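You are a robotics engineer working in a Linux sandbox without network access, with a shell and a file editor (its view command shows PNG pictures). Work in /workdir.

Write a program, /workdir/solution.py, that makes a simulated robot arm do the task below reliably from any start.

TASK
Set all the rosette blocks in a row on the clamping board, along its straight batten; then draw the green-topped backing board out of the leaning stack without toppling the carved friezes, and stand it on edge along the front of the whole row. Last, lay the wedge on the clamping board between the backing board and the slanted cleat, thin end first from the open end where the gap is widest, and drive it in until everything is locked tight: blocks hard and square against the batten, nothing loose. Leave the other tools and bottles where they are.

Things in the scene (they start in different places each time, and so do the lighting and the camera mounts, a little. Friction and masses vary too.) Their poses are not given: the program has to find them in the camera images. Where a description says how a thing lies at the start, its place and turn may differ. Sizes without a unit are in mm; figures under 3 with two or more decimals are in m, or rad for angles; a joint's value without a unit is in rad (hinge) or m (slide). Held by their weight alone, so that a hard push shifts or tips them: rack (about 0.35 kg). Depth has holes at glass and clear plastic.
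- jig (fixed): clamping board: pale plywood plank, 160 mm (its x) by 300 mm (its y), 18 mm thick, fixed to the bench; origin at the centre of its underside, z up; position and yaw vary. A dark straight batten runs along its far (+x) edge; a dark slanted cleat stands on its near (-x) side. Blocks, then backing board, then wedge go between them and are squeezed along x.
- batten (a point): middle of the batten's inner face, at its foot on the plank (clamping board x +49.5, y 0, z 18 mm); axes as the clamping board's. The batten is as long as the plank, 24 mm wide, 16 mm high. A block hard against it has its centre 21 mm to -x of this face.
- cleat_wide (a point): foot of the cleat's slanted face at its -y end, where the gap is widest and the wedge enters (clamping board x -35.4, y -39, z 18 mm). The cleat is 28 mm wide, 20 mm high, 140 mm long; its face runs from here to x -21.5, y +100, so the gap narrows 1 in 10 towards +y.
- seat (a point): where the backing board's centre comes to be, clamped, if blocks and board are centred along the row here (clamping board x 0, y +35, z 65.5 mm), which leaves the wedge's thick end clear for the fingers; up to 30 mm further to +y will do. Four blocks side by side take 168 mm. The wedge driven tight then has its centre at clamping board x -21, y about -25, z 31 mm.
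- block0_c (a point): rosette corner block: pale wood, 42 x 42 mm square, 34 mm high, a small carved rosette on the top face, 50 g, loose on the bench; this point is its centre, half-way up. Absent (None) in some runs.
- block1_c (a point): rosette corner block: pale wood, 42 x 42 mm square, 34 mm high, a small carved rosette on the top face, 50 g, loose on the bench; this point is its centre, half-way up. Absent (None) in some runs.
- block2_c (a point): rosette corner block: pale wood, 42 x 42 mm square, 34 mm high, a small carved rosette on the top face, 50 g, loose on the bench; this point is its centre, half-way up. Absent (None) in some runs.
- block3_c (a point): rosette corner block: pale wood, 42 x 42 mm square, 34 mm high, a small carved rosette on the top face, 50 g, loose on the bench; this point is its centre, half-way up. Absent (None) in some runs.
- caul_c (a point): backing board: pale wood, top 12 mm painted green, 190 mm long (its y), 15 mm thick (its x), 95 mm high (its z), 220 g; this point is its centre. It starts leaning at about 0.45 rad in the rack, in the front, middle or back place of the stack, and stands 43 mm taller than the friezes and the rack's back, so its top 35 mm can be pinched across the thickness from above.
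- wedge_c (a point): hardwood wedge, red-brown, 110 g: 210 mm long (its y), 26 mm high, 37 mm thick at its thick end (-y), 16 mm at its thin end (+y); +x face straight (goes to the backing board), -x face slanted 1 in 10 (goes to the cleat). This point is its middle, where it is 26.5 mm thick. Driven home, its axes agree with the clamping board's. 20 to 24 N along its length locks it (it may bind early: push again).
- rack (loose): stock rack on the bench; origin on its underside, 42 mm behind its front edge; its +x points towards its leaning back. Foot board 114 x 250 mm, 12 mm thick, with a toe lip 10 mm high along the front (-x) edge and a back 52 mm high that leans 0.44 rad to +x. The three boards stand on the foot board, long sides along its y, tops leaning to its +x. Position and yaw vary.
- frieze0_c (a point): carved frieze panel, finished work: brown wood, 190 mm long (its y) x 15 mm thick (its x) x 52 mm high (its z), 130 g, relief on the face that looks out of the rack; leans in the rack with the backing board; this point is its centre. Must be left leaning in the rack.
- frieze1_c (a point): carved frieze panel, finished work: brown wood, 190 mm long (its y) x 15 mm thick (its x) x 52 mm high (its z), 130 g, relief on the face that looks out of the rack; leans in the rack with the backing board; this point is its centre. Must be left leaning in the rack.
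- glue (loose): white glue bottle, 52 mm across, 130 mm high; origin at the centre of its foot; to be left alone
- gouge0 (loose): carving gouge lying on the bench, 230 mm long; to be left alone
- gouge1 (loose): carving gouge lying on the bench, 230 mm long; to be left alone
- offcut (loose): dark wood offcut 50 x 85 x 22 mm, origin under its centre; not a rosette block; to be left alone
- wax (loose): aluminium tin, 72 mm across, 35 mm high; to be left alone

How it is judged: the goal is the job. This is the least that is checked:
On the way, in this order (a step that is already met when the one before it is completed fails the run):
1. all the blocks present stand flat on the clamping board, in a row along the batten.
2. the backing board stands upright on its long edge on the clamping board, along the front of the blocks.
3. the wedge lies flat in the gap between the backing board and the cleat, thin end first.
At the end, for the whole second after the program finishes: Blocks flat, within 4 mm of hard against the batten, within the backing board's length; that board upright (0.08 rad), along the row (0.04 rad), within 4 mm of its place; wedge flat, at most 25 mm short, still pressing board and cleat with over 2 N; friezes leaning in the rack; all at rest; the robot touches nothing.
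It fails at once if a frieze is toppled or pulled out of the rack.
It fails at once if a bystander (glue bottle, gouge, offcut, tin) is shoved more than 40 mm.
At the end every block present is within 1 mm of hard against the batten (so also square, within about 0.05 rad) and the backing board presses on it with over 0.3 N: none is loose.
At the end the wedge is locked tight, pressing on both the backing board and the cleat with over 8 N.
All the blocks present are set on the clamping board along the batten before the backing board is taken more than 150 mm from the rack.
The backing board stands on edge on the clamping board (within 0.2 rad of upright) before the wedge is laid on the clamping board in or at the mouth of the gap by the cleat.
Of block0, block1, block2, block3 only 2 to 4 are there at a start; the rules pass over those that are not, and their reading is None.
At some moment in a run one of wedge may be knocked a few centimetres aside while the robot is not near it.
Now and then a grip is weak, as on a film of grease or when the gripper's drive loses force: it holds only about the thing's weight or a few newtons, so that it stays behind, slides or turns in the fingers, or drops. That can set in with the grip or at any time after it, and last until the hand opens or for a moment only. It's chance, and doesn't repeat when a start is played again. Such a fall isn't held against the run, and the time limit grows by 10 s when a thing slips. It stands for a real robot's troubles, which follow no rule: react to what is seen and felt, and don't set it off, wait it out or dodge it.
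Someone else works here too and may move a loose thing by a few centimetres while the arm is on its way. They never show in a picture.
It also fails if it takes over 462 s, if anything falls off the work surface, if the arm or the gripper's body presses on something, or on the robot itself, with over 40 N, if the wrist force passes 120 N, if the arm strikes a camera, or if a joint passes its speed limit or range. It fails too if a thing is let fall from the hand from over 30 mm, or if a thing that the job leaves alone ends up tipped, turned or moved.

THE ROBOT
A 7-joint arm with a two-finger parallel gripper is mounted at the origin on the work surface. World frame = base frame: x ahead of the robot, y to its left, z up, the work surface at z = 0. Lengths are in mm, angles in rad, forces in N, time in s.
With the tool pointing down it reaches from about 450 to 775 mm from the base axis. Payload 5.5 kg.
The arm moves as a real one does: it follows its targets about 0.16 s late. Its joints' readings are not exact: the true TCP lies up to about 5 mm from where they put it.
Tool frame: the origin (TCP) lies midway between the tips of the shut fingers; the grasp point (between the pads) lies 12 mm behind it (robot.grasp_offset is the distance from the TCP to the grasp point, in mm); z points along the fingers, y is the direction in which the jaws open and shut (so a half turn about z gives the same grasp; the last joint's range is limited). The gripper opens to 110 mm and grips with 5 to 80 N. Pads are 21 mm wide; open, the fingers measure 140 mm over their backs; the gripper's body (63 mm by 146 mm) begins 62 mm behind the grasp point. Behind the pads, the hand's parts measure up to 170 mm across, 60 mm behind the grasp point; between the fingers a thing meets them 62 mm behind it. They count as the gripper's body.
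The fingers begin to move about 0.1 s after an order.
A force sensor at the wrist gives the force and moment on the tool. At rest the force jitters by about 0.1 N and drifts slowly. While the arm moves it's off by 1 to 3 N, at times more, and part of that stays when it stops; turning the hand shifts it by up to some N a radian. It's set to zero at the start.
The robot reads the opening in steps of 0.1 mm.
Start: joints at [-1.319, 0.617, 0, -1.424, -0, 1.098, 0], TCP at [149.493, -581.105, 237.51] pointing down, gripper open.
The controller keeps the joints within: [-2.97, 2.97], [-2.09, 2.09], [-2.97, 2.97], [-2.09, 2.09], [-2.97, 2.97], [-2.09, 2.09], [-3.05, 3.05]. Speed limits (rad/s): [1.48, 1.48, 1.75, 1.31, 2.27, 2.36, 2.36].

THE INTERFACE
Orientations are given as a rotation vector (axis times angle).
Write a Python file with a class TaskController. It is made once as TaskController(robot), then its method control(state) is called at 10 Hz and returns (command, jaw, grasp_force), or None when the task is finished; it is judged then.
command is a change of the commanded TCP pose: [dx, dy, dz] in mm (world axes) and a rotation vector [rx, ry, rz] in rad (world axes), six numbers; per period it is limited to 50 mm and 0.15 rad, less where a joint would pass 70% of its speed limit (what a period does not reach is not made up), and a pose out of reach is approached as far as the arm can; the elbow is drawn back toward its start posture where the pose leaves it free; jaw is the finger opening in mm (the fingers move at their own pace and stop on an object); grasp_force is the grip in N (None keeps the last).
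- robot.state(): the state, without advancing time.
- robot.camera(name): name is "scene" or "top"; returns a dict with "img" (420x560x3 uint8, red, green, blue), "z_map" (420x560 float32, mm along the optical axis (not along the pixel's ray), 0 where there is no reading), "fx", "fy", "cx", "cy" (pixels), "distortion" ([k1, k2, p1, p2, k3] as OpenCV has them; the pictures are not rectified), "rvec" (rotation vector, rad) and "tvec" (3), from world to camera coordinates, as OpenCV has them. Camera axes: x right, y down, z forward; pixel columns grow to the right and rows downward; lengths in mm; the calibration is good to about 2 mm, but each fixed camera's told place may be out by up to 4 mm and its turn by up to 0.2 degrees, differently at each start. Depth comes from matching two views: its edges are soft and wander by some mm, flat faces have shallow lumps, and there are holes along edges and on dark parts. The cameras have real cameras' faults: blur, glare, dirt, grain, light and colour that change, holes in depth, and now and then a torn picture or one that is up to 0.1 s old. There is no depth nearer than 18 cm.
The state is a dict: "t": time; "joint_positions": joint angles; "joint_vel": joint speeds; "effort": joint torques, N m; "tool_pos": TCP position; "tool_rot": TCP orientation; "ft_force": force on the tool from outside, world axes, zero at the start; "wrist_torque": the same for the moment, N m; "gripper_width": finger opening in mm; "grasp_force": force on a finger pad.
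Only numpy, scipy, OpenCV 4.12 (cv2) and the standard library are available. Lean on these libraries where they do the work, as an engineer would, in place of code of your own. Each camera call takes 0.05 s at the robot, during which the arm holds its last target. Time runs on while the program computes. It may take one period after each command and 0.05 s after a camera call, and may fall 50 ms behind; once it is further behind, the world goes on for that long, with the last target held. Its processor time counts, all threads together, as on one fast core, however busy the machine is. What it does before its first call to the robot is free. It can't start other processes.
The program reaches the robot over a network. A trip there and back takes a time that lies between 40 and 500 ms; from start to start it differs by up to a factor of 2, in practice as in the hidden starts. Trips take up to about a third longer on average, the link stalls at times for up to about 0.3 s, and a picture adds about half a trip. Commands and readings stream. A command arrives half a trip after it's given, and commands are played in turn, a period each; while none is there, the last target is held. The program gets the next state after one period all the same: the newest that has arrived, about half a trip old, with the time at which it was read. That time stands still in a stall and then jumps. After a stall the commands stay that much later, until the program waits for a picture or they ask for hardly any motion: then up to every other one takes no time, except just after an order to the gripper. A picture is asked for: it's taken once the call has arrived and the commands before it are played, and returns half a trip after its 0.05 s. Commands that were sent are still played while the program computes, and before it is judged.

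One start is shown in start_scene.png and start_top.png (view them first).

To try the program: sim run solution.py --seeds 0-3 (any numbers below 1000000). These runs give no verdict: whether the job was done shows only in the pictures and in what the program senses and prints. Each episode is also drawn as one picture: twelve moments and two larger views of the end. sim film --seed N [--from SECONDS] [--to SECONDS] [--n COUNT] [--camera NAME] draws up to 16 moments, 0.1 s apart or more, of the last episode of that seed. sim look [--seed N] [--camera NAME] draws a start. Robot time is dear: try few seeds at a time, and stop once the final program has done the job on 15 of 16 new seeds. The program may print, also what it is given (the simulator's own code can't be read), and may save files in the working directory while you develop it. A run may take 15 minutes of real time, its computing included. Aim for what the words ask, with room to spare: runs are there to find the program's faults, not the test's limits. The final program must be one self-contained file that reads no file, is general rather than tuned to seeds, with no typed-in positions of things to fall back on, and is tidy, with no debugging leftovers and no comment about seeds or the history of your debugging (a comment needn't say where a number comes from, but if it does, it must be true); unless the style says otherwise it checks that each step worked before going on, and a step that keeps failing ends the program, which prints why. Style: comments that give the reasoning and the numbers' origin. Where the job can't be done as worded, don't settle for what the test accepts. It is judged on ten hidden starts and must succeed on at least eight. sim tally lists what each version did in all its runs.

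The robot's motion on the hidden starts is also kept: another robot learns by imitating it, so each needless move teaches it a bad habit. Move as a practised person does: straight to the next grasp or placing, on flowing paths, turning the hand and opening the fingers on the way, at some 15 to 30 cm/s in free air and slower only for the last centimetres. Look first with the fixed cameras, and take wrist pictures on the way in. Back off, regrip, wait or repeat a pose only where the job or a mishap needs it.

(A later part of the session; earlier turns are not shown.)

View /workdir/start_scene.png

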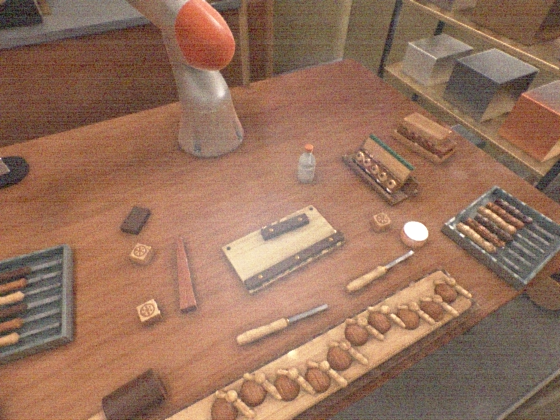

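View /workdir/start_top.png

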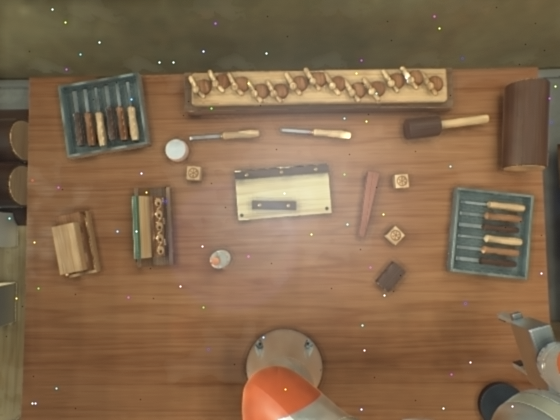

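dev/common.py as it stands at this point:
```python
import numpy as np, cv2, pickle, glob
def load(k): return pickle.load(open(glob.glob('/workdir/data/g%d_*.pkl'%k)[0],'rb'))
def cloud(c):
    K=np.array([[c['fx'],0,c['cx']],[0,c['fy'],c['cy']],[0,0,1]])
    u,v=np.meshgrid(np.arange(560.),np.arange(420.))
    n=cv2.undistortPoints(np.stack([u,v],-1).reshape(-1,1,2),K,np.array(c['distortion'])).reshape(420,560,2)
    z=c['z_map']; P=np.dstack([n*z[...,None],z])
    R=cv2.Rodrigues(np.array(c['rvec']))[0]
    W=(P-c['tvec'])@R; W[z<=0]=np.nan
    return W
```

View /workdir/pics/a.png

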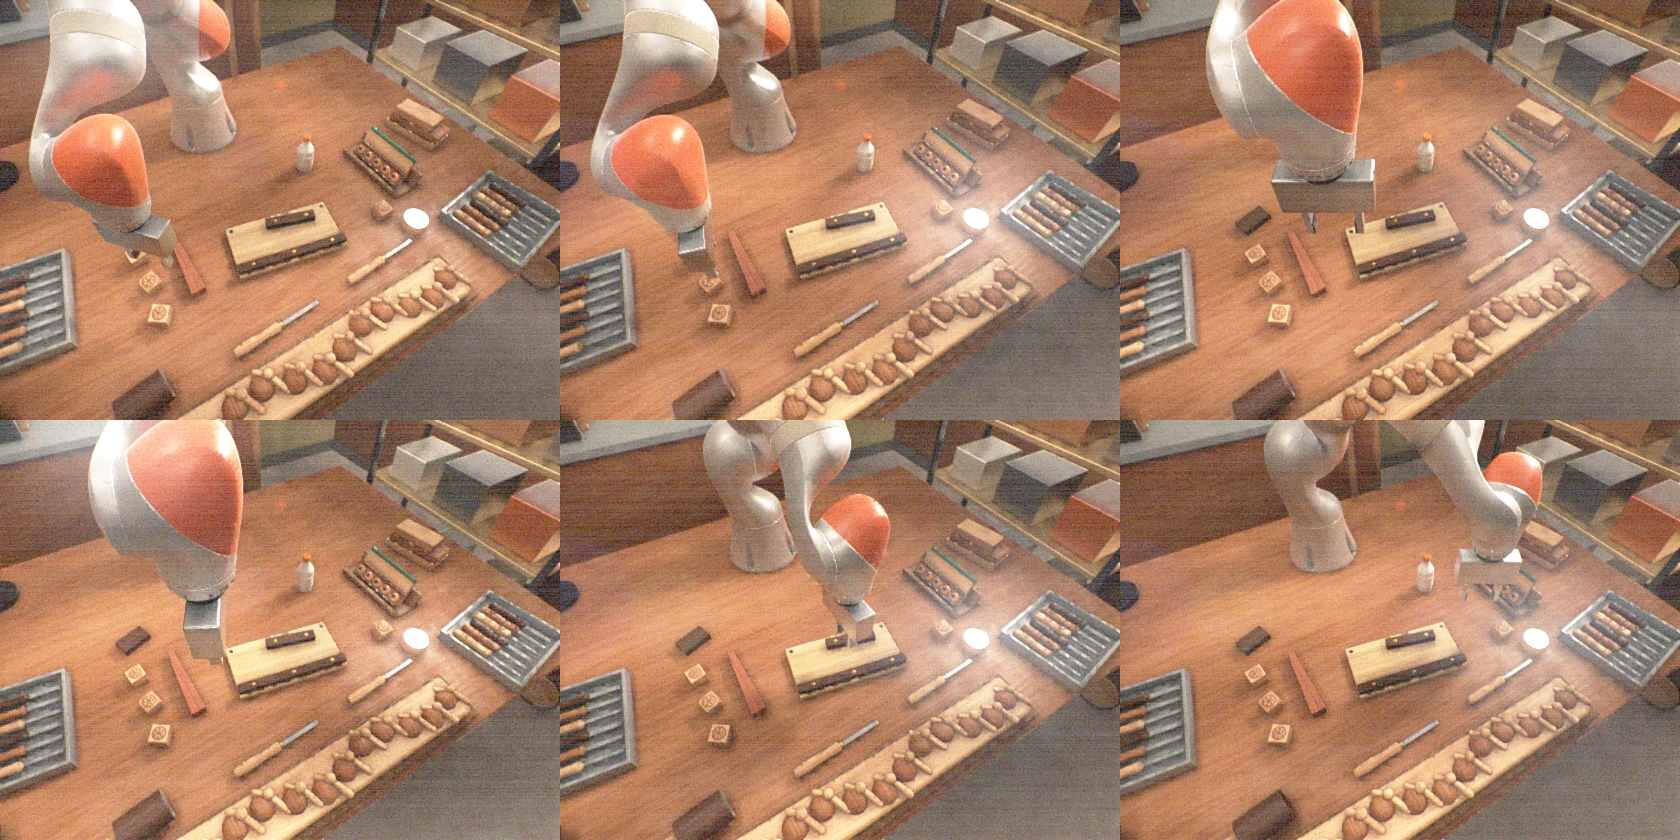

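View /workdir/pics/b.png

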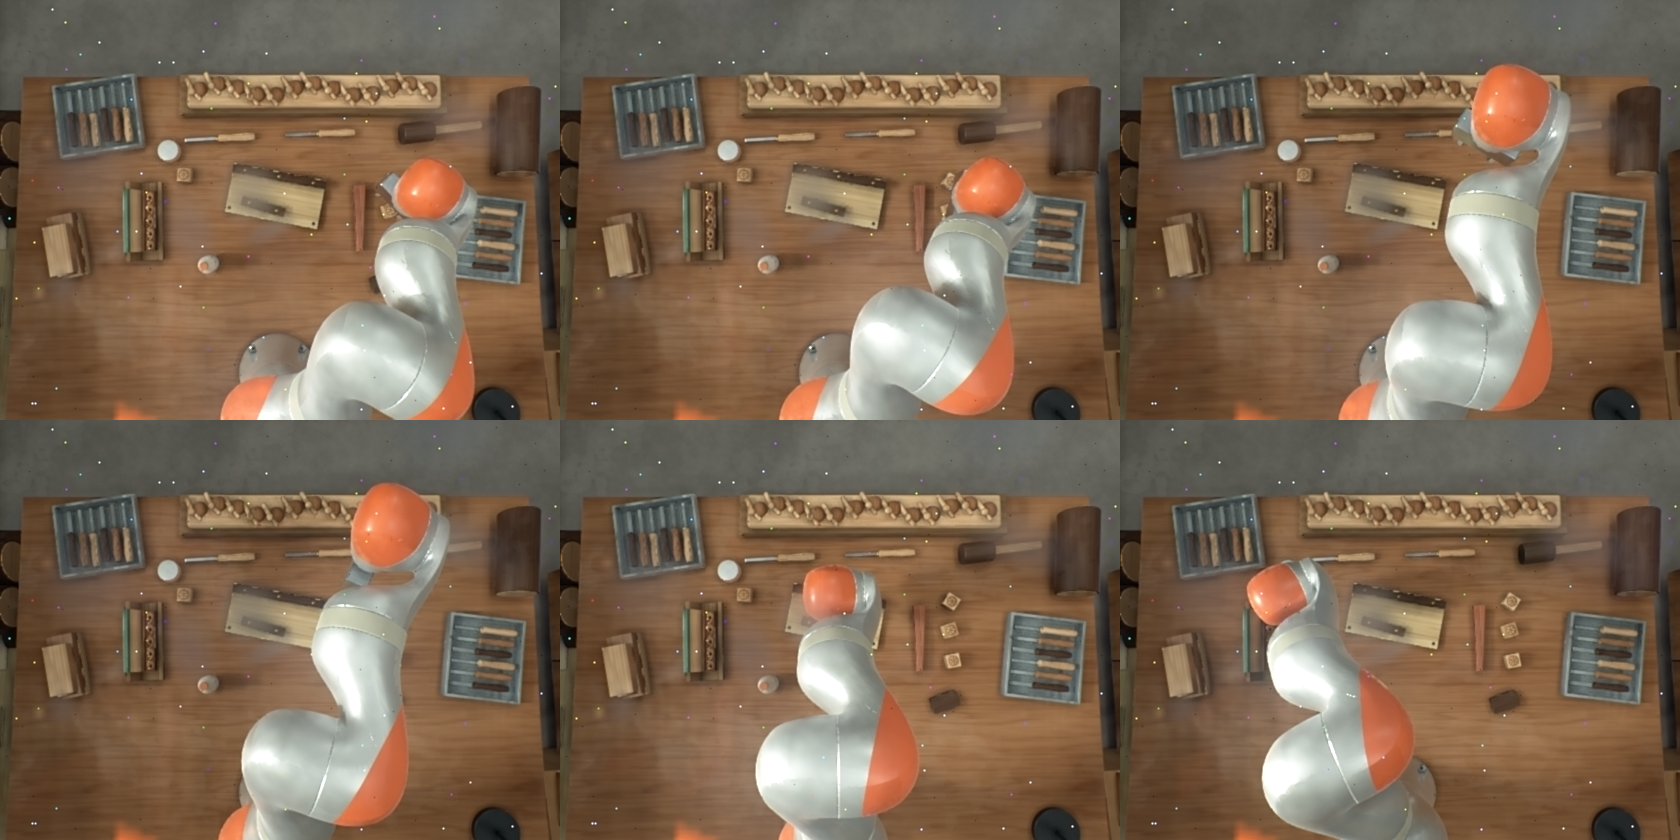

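```bash
cd /workdir; python3 -c "import matplotlib; print(matplotlib.__version__)"; cat > dev/v3.py <<'E'
import sys; sys.path.insert(0,'/workdir/dev')
from common import *
from scipy.spatial.transform import Rotation as Ro
log,pics=pickle.load(open(glob.glob('/workdir/exp/e1_*')[0],'rb'))
rows=[]
for n,c,st,p,r in pics[2:]:
    if n!='scene': continue
    W=cloud(c); T=(W-st['tool_pos'])@Ro.from_rotvec(st['tool_rot']).as_matrix()
    m=(abs(T[...,0])<90)&(abs(T[...,1])<110)&(T[...,2]<20)&(T[...,2]>-200); Q=T[m]
    ims=[]
    for a,b,ob in ((1,2,200),(0,2,200),(1,0,110)):
        im=np.zeros((440,440,3),'u1')
        for g in range(-200,201,20):
            cv2.line(im,(220+2*g,0),(220+2*g,440),(90,90,90) if g==0 else (40,40,40)); cv2.line(im,(0,2*(g+ob)),(440,2*(g+ob)),(90,90,90) if g==0 else (40,40,40))
        col=cv2.applyColorMap(np.clip((Q[:,3-a-b]+(200 if b==0 else 100))*1.27,0,255).astype('u1'),cv2.COLORMAP_TURBO)[:,0]
        for q,cc in zip(Q,col): cv2.circle(im,(int(220+2*q[a]),int(2*(q[b]+ob))),1,cc.tolist(),-1)
        ims.append(im)
    v,u=np.nonzero(m); u0,v0=int(u.mean()),int(v.mean())+15
    ims.append(cv2.resize(cv2.getRectSubPix(np.ascontiguousarray(c['img'][...,::-1]),(130,130),(u0,v0)),(440,440),interpolation=cv2.INTER_CUBIC))
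    rows.append(np.hstack(ims))
cv2.imwrite('/workdir/pics/a.png',np.vstack([rows[i] for i in (0,2,3,4)]))
E
python3 dev/v3.py
```

View /workdir/pics/a.png

```text
Traceback (most recent call last):
  File "<string>", line 1, in <module>
    import matplotlib; print(matplotlib.__version__)
    ^^^^^^^^^^^^^^^^^
ModuleNotFoundError: No module named 'matplotlib'
```

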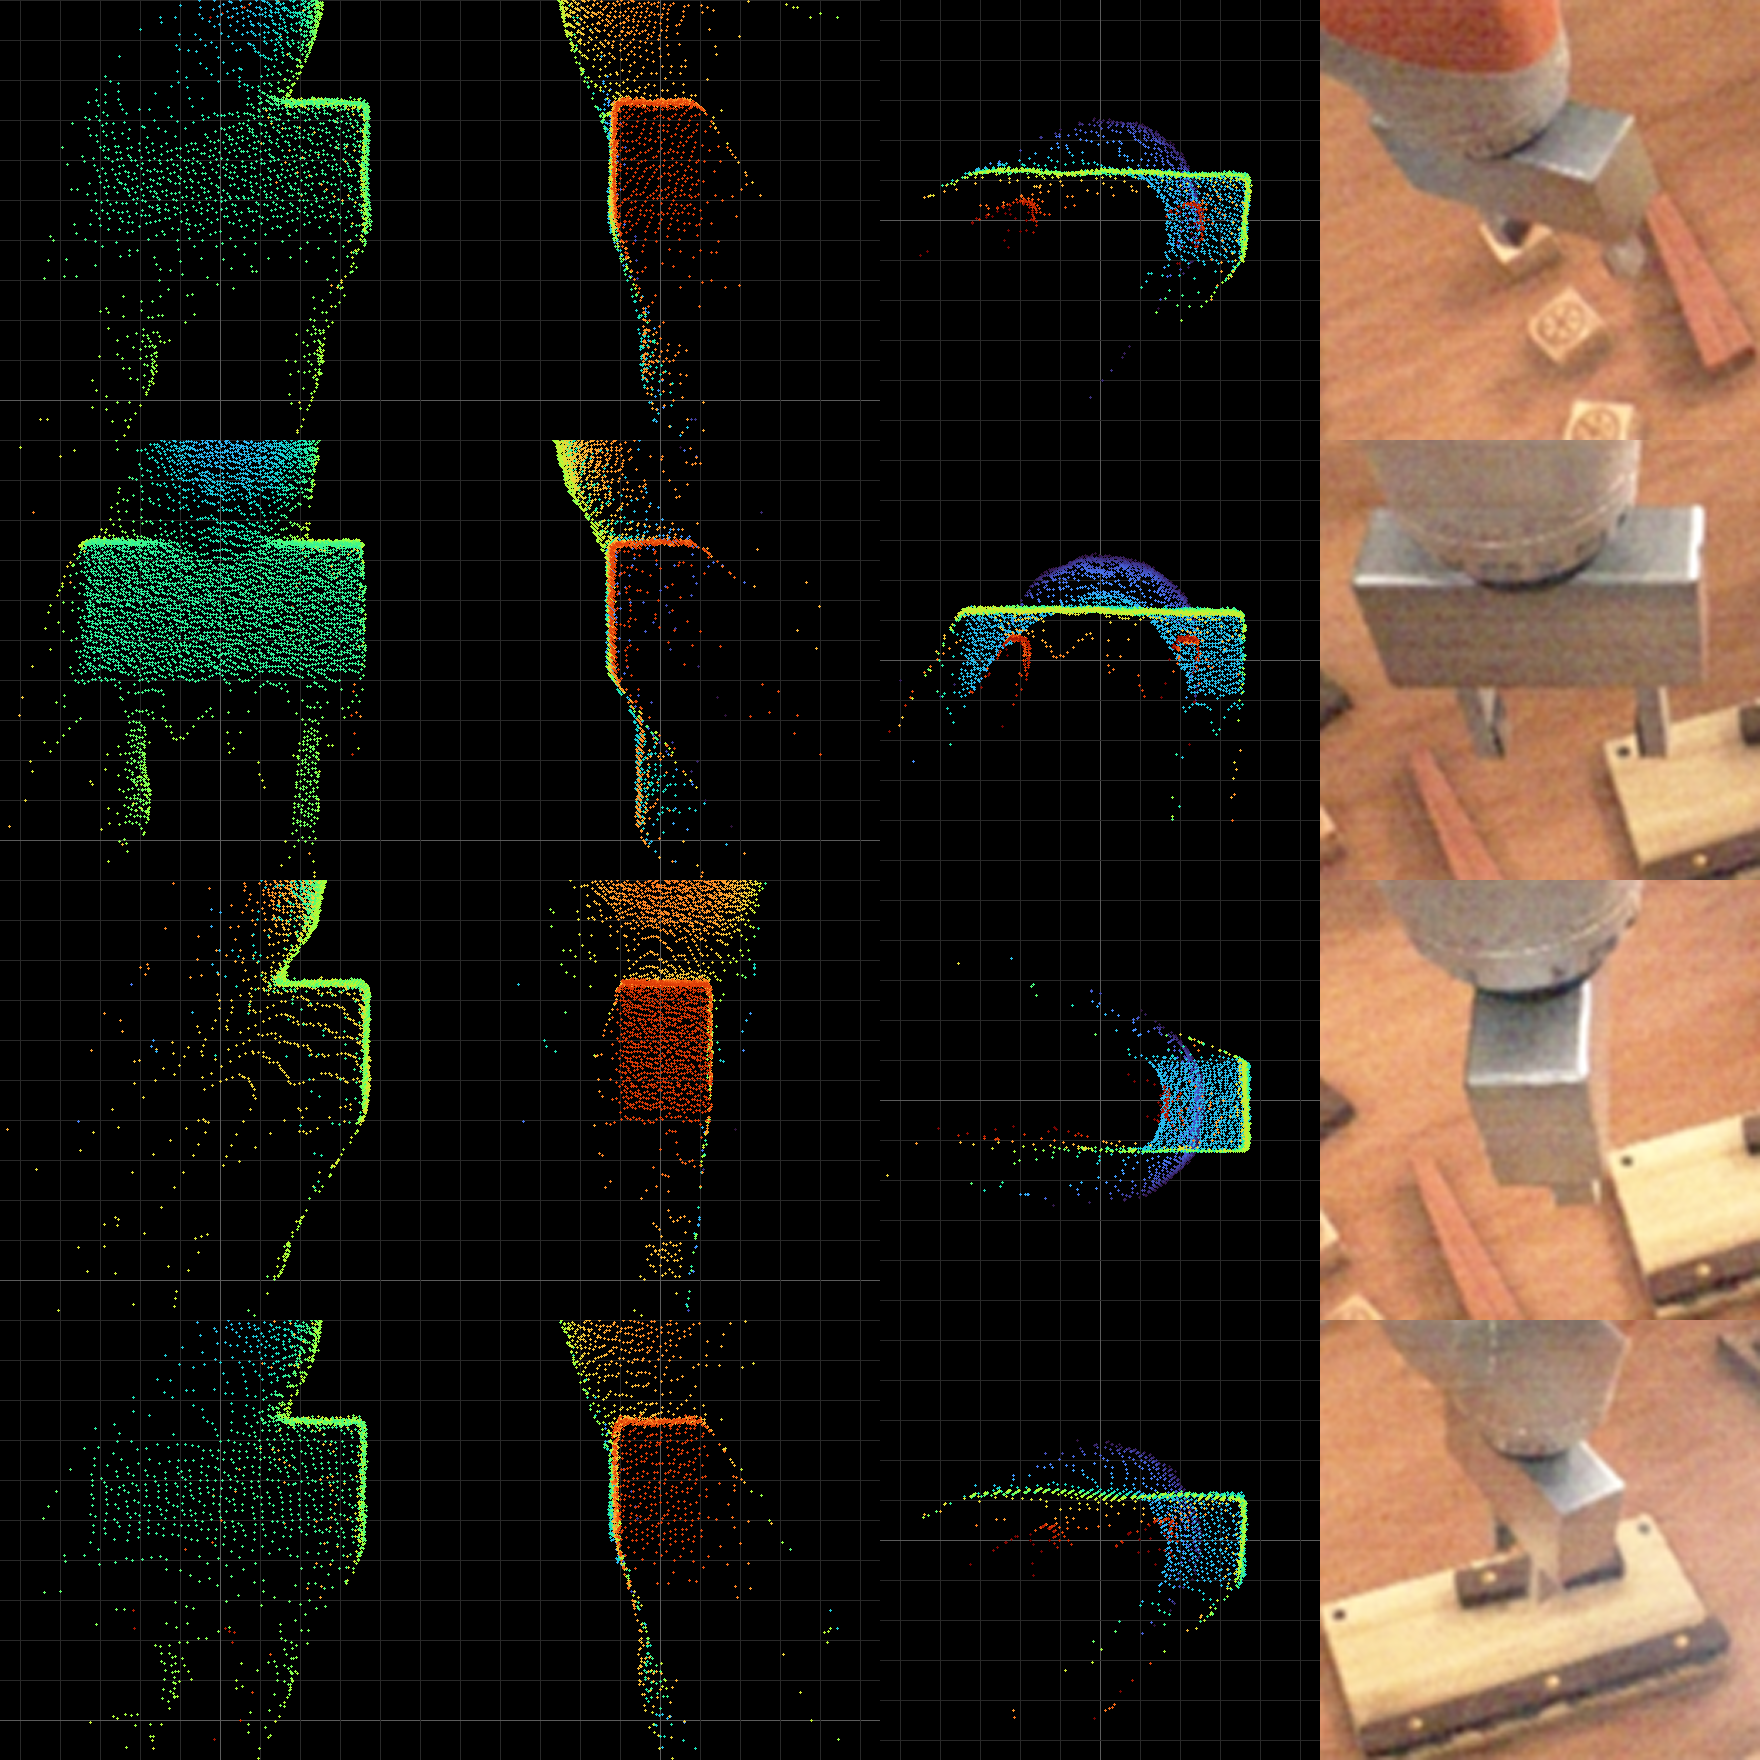

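```bash
cd /workdir; cat > dev/v4.py <<'E'
import sys; sys.path.insert(0,'/workdir/dev')
from common import *
np.set_printoptions(precision=2,suppress=True,linewidth=200)
ims=[]
for k in range(12):
  d=load(k)
  for j,(n,c,t) in enumerate(d[:4]):
    W=cloud(c); m=(W[...,0]>150)&(W[...,0]<800)&(abs(W[...,1])<620)&(abs(W[...,2])<14); P=W[m]; w=np.ones(len(P),bool)
    A=np.c_[np.ones(len(P)),(P[:,0]-550)/1000,P[:,1]/1000]
    for i in range(4):
        co=np.linalg.lstsq(A[w],P[w,2],rcond=None)[0]; r=P[:,2]-A@co; w=abs(r)<2.5*1.48*np.median(abs(r))
    print(k,n,co,r[w].std().round(2),end=' | ')
    if n=='scene' and k<6:
        Rz=np.nan_to_num(W[...,2]-co[0]-co[1]*(W[...,0]-550)/1000-co[2]*W[...,1]/1000)
        ims.append(cv2.applyColorMap(np.clip(cv2.medianBlur(Rz.astype('f4'),5)*32+128,0,255).astype('u1'),cv2.COLORMAP_TURBO)[60:])
  print()
cv2.imwrite('/workdir/pics/a.png',np.vstack([np.hstack(ims[i*4:i*4+4]) for i in range(3)]))
E
python3 dev/v4.py
```

View /workdir/pics/a.png

```text
0 top [-1.85 -0.74  2.3 ] 3.39 | 0 scene [1.68 0.24 0.64] 1.62 | 0 top [-1.89 -1.33  2.26] 3.39 | 0 scene [1.65 0.33 0.59] 1.65 | 
1 top [0.1  0.62 1.16] 3.24 | 1 scene [ 4.88 -3.47  2.57] 1.67 | 1 top [0.12 0.67 1.7 ] 3.22 | 1 scene [ 4.84 -3.1   2.52] 1.68 | 
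2 top [ 0.72  2.11 -0.21] 3.35 | 2 scene [-1.78 -0.82  2.77] 1.72 | 2 top [ 0.72  2.2  -0.07] 3.36 | 2 scene [-1.7  -0.69  2.8 ] 1.72 | 
3 top [ 3.3  -1.01  0.2 ] 3.25 | 3 scene [ 0.83 -1.73 -2.37] 1.7 | 3 top [ 3.36 -0.54  0.52] 3.2 | 3 scene [ 0.87 -2.16 -2.47] 1.7 | 
4 top [ 3.32  0.54 -2.44] 3.34 | 4 scene [-0.04  0.98 -1.12] 1.72 | 4 top [ 3.35  0.15 -2.32] 3.32 | 4 scene [ 0.02  1.07 -0.98] 1.73 | 
5 top [-5.65  0.61  1.86] 3.41 | 5 scene [ 4.67 -2.85 -0.36] 1.67 | 5 top [-5.65  0.91  1.65] 3.39 | 5 scene [ 4.6  -2.89 -0.68] 1.68 | 
6 top [-0.06  3.54 -0.93] 3.28 | 6 scene [ 1.59 -1.49  0.24] 1.63 | 6 top [ 0.02  3.42 -0.64] 3.26 | 6 scene [ 1.58 -1.63  0.24] 1.64 | 
7 top [-1.66  1.03 -1.48] 3.31 | 7 scene [2.58 1.75 1.8 ] 1.68 | 7 top [-1.54  1.31 -1.16] 3.32 | 7 scene [2.62 1.66 1.73] 1.65 | 
8 top [ 0.25  0.44 -0.29] 3.33 | 8 scene [1.56 1.55 3.  ] 1.68 | 8 top [ 0.5   1.14 -0.27] 3.39 | 8 scene [1.66 1.35 3.11] 1.68 | 
9 top [ 3.37  0.4  -1.6 ] 3.28 | 9 scene [-5.26  1.4  -2.28] 1.71 | 9 top [ 3.39  0.6  -1.39] 3.26 | 9 scene [-5.25  1.69 -2.28] 1.7 | 
10 top [4.6  0.   2.67] 3.28 | 10 scene [-1.2   2.08  1.78] 1.68 | 10 top [ 4.63 -0.81  2.56] 3.3 | 10 scene [-1.14  2.    2.05] 1.68 | 
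11 top [ 2.21 -1.71 -0.67] 3.4 | 11 scene [ 0.53 -1.63 -0.15] 1.66 | 11 top [ 2.16 -2.27 -0.97] 3.36 | 11 scene [ 0.52 -1.63 -0.18] 1.68 |
```

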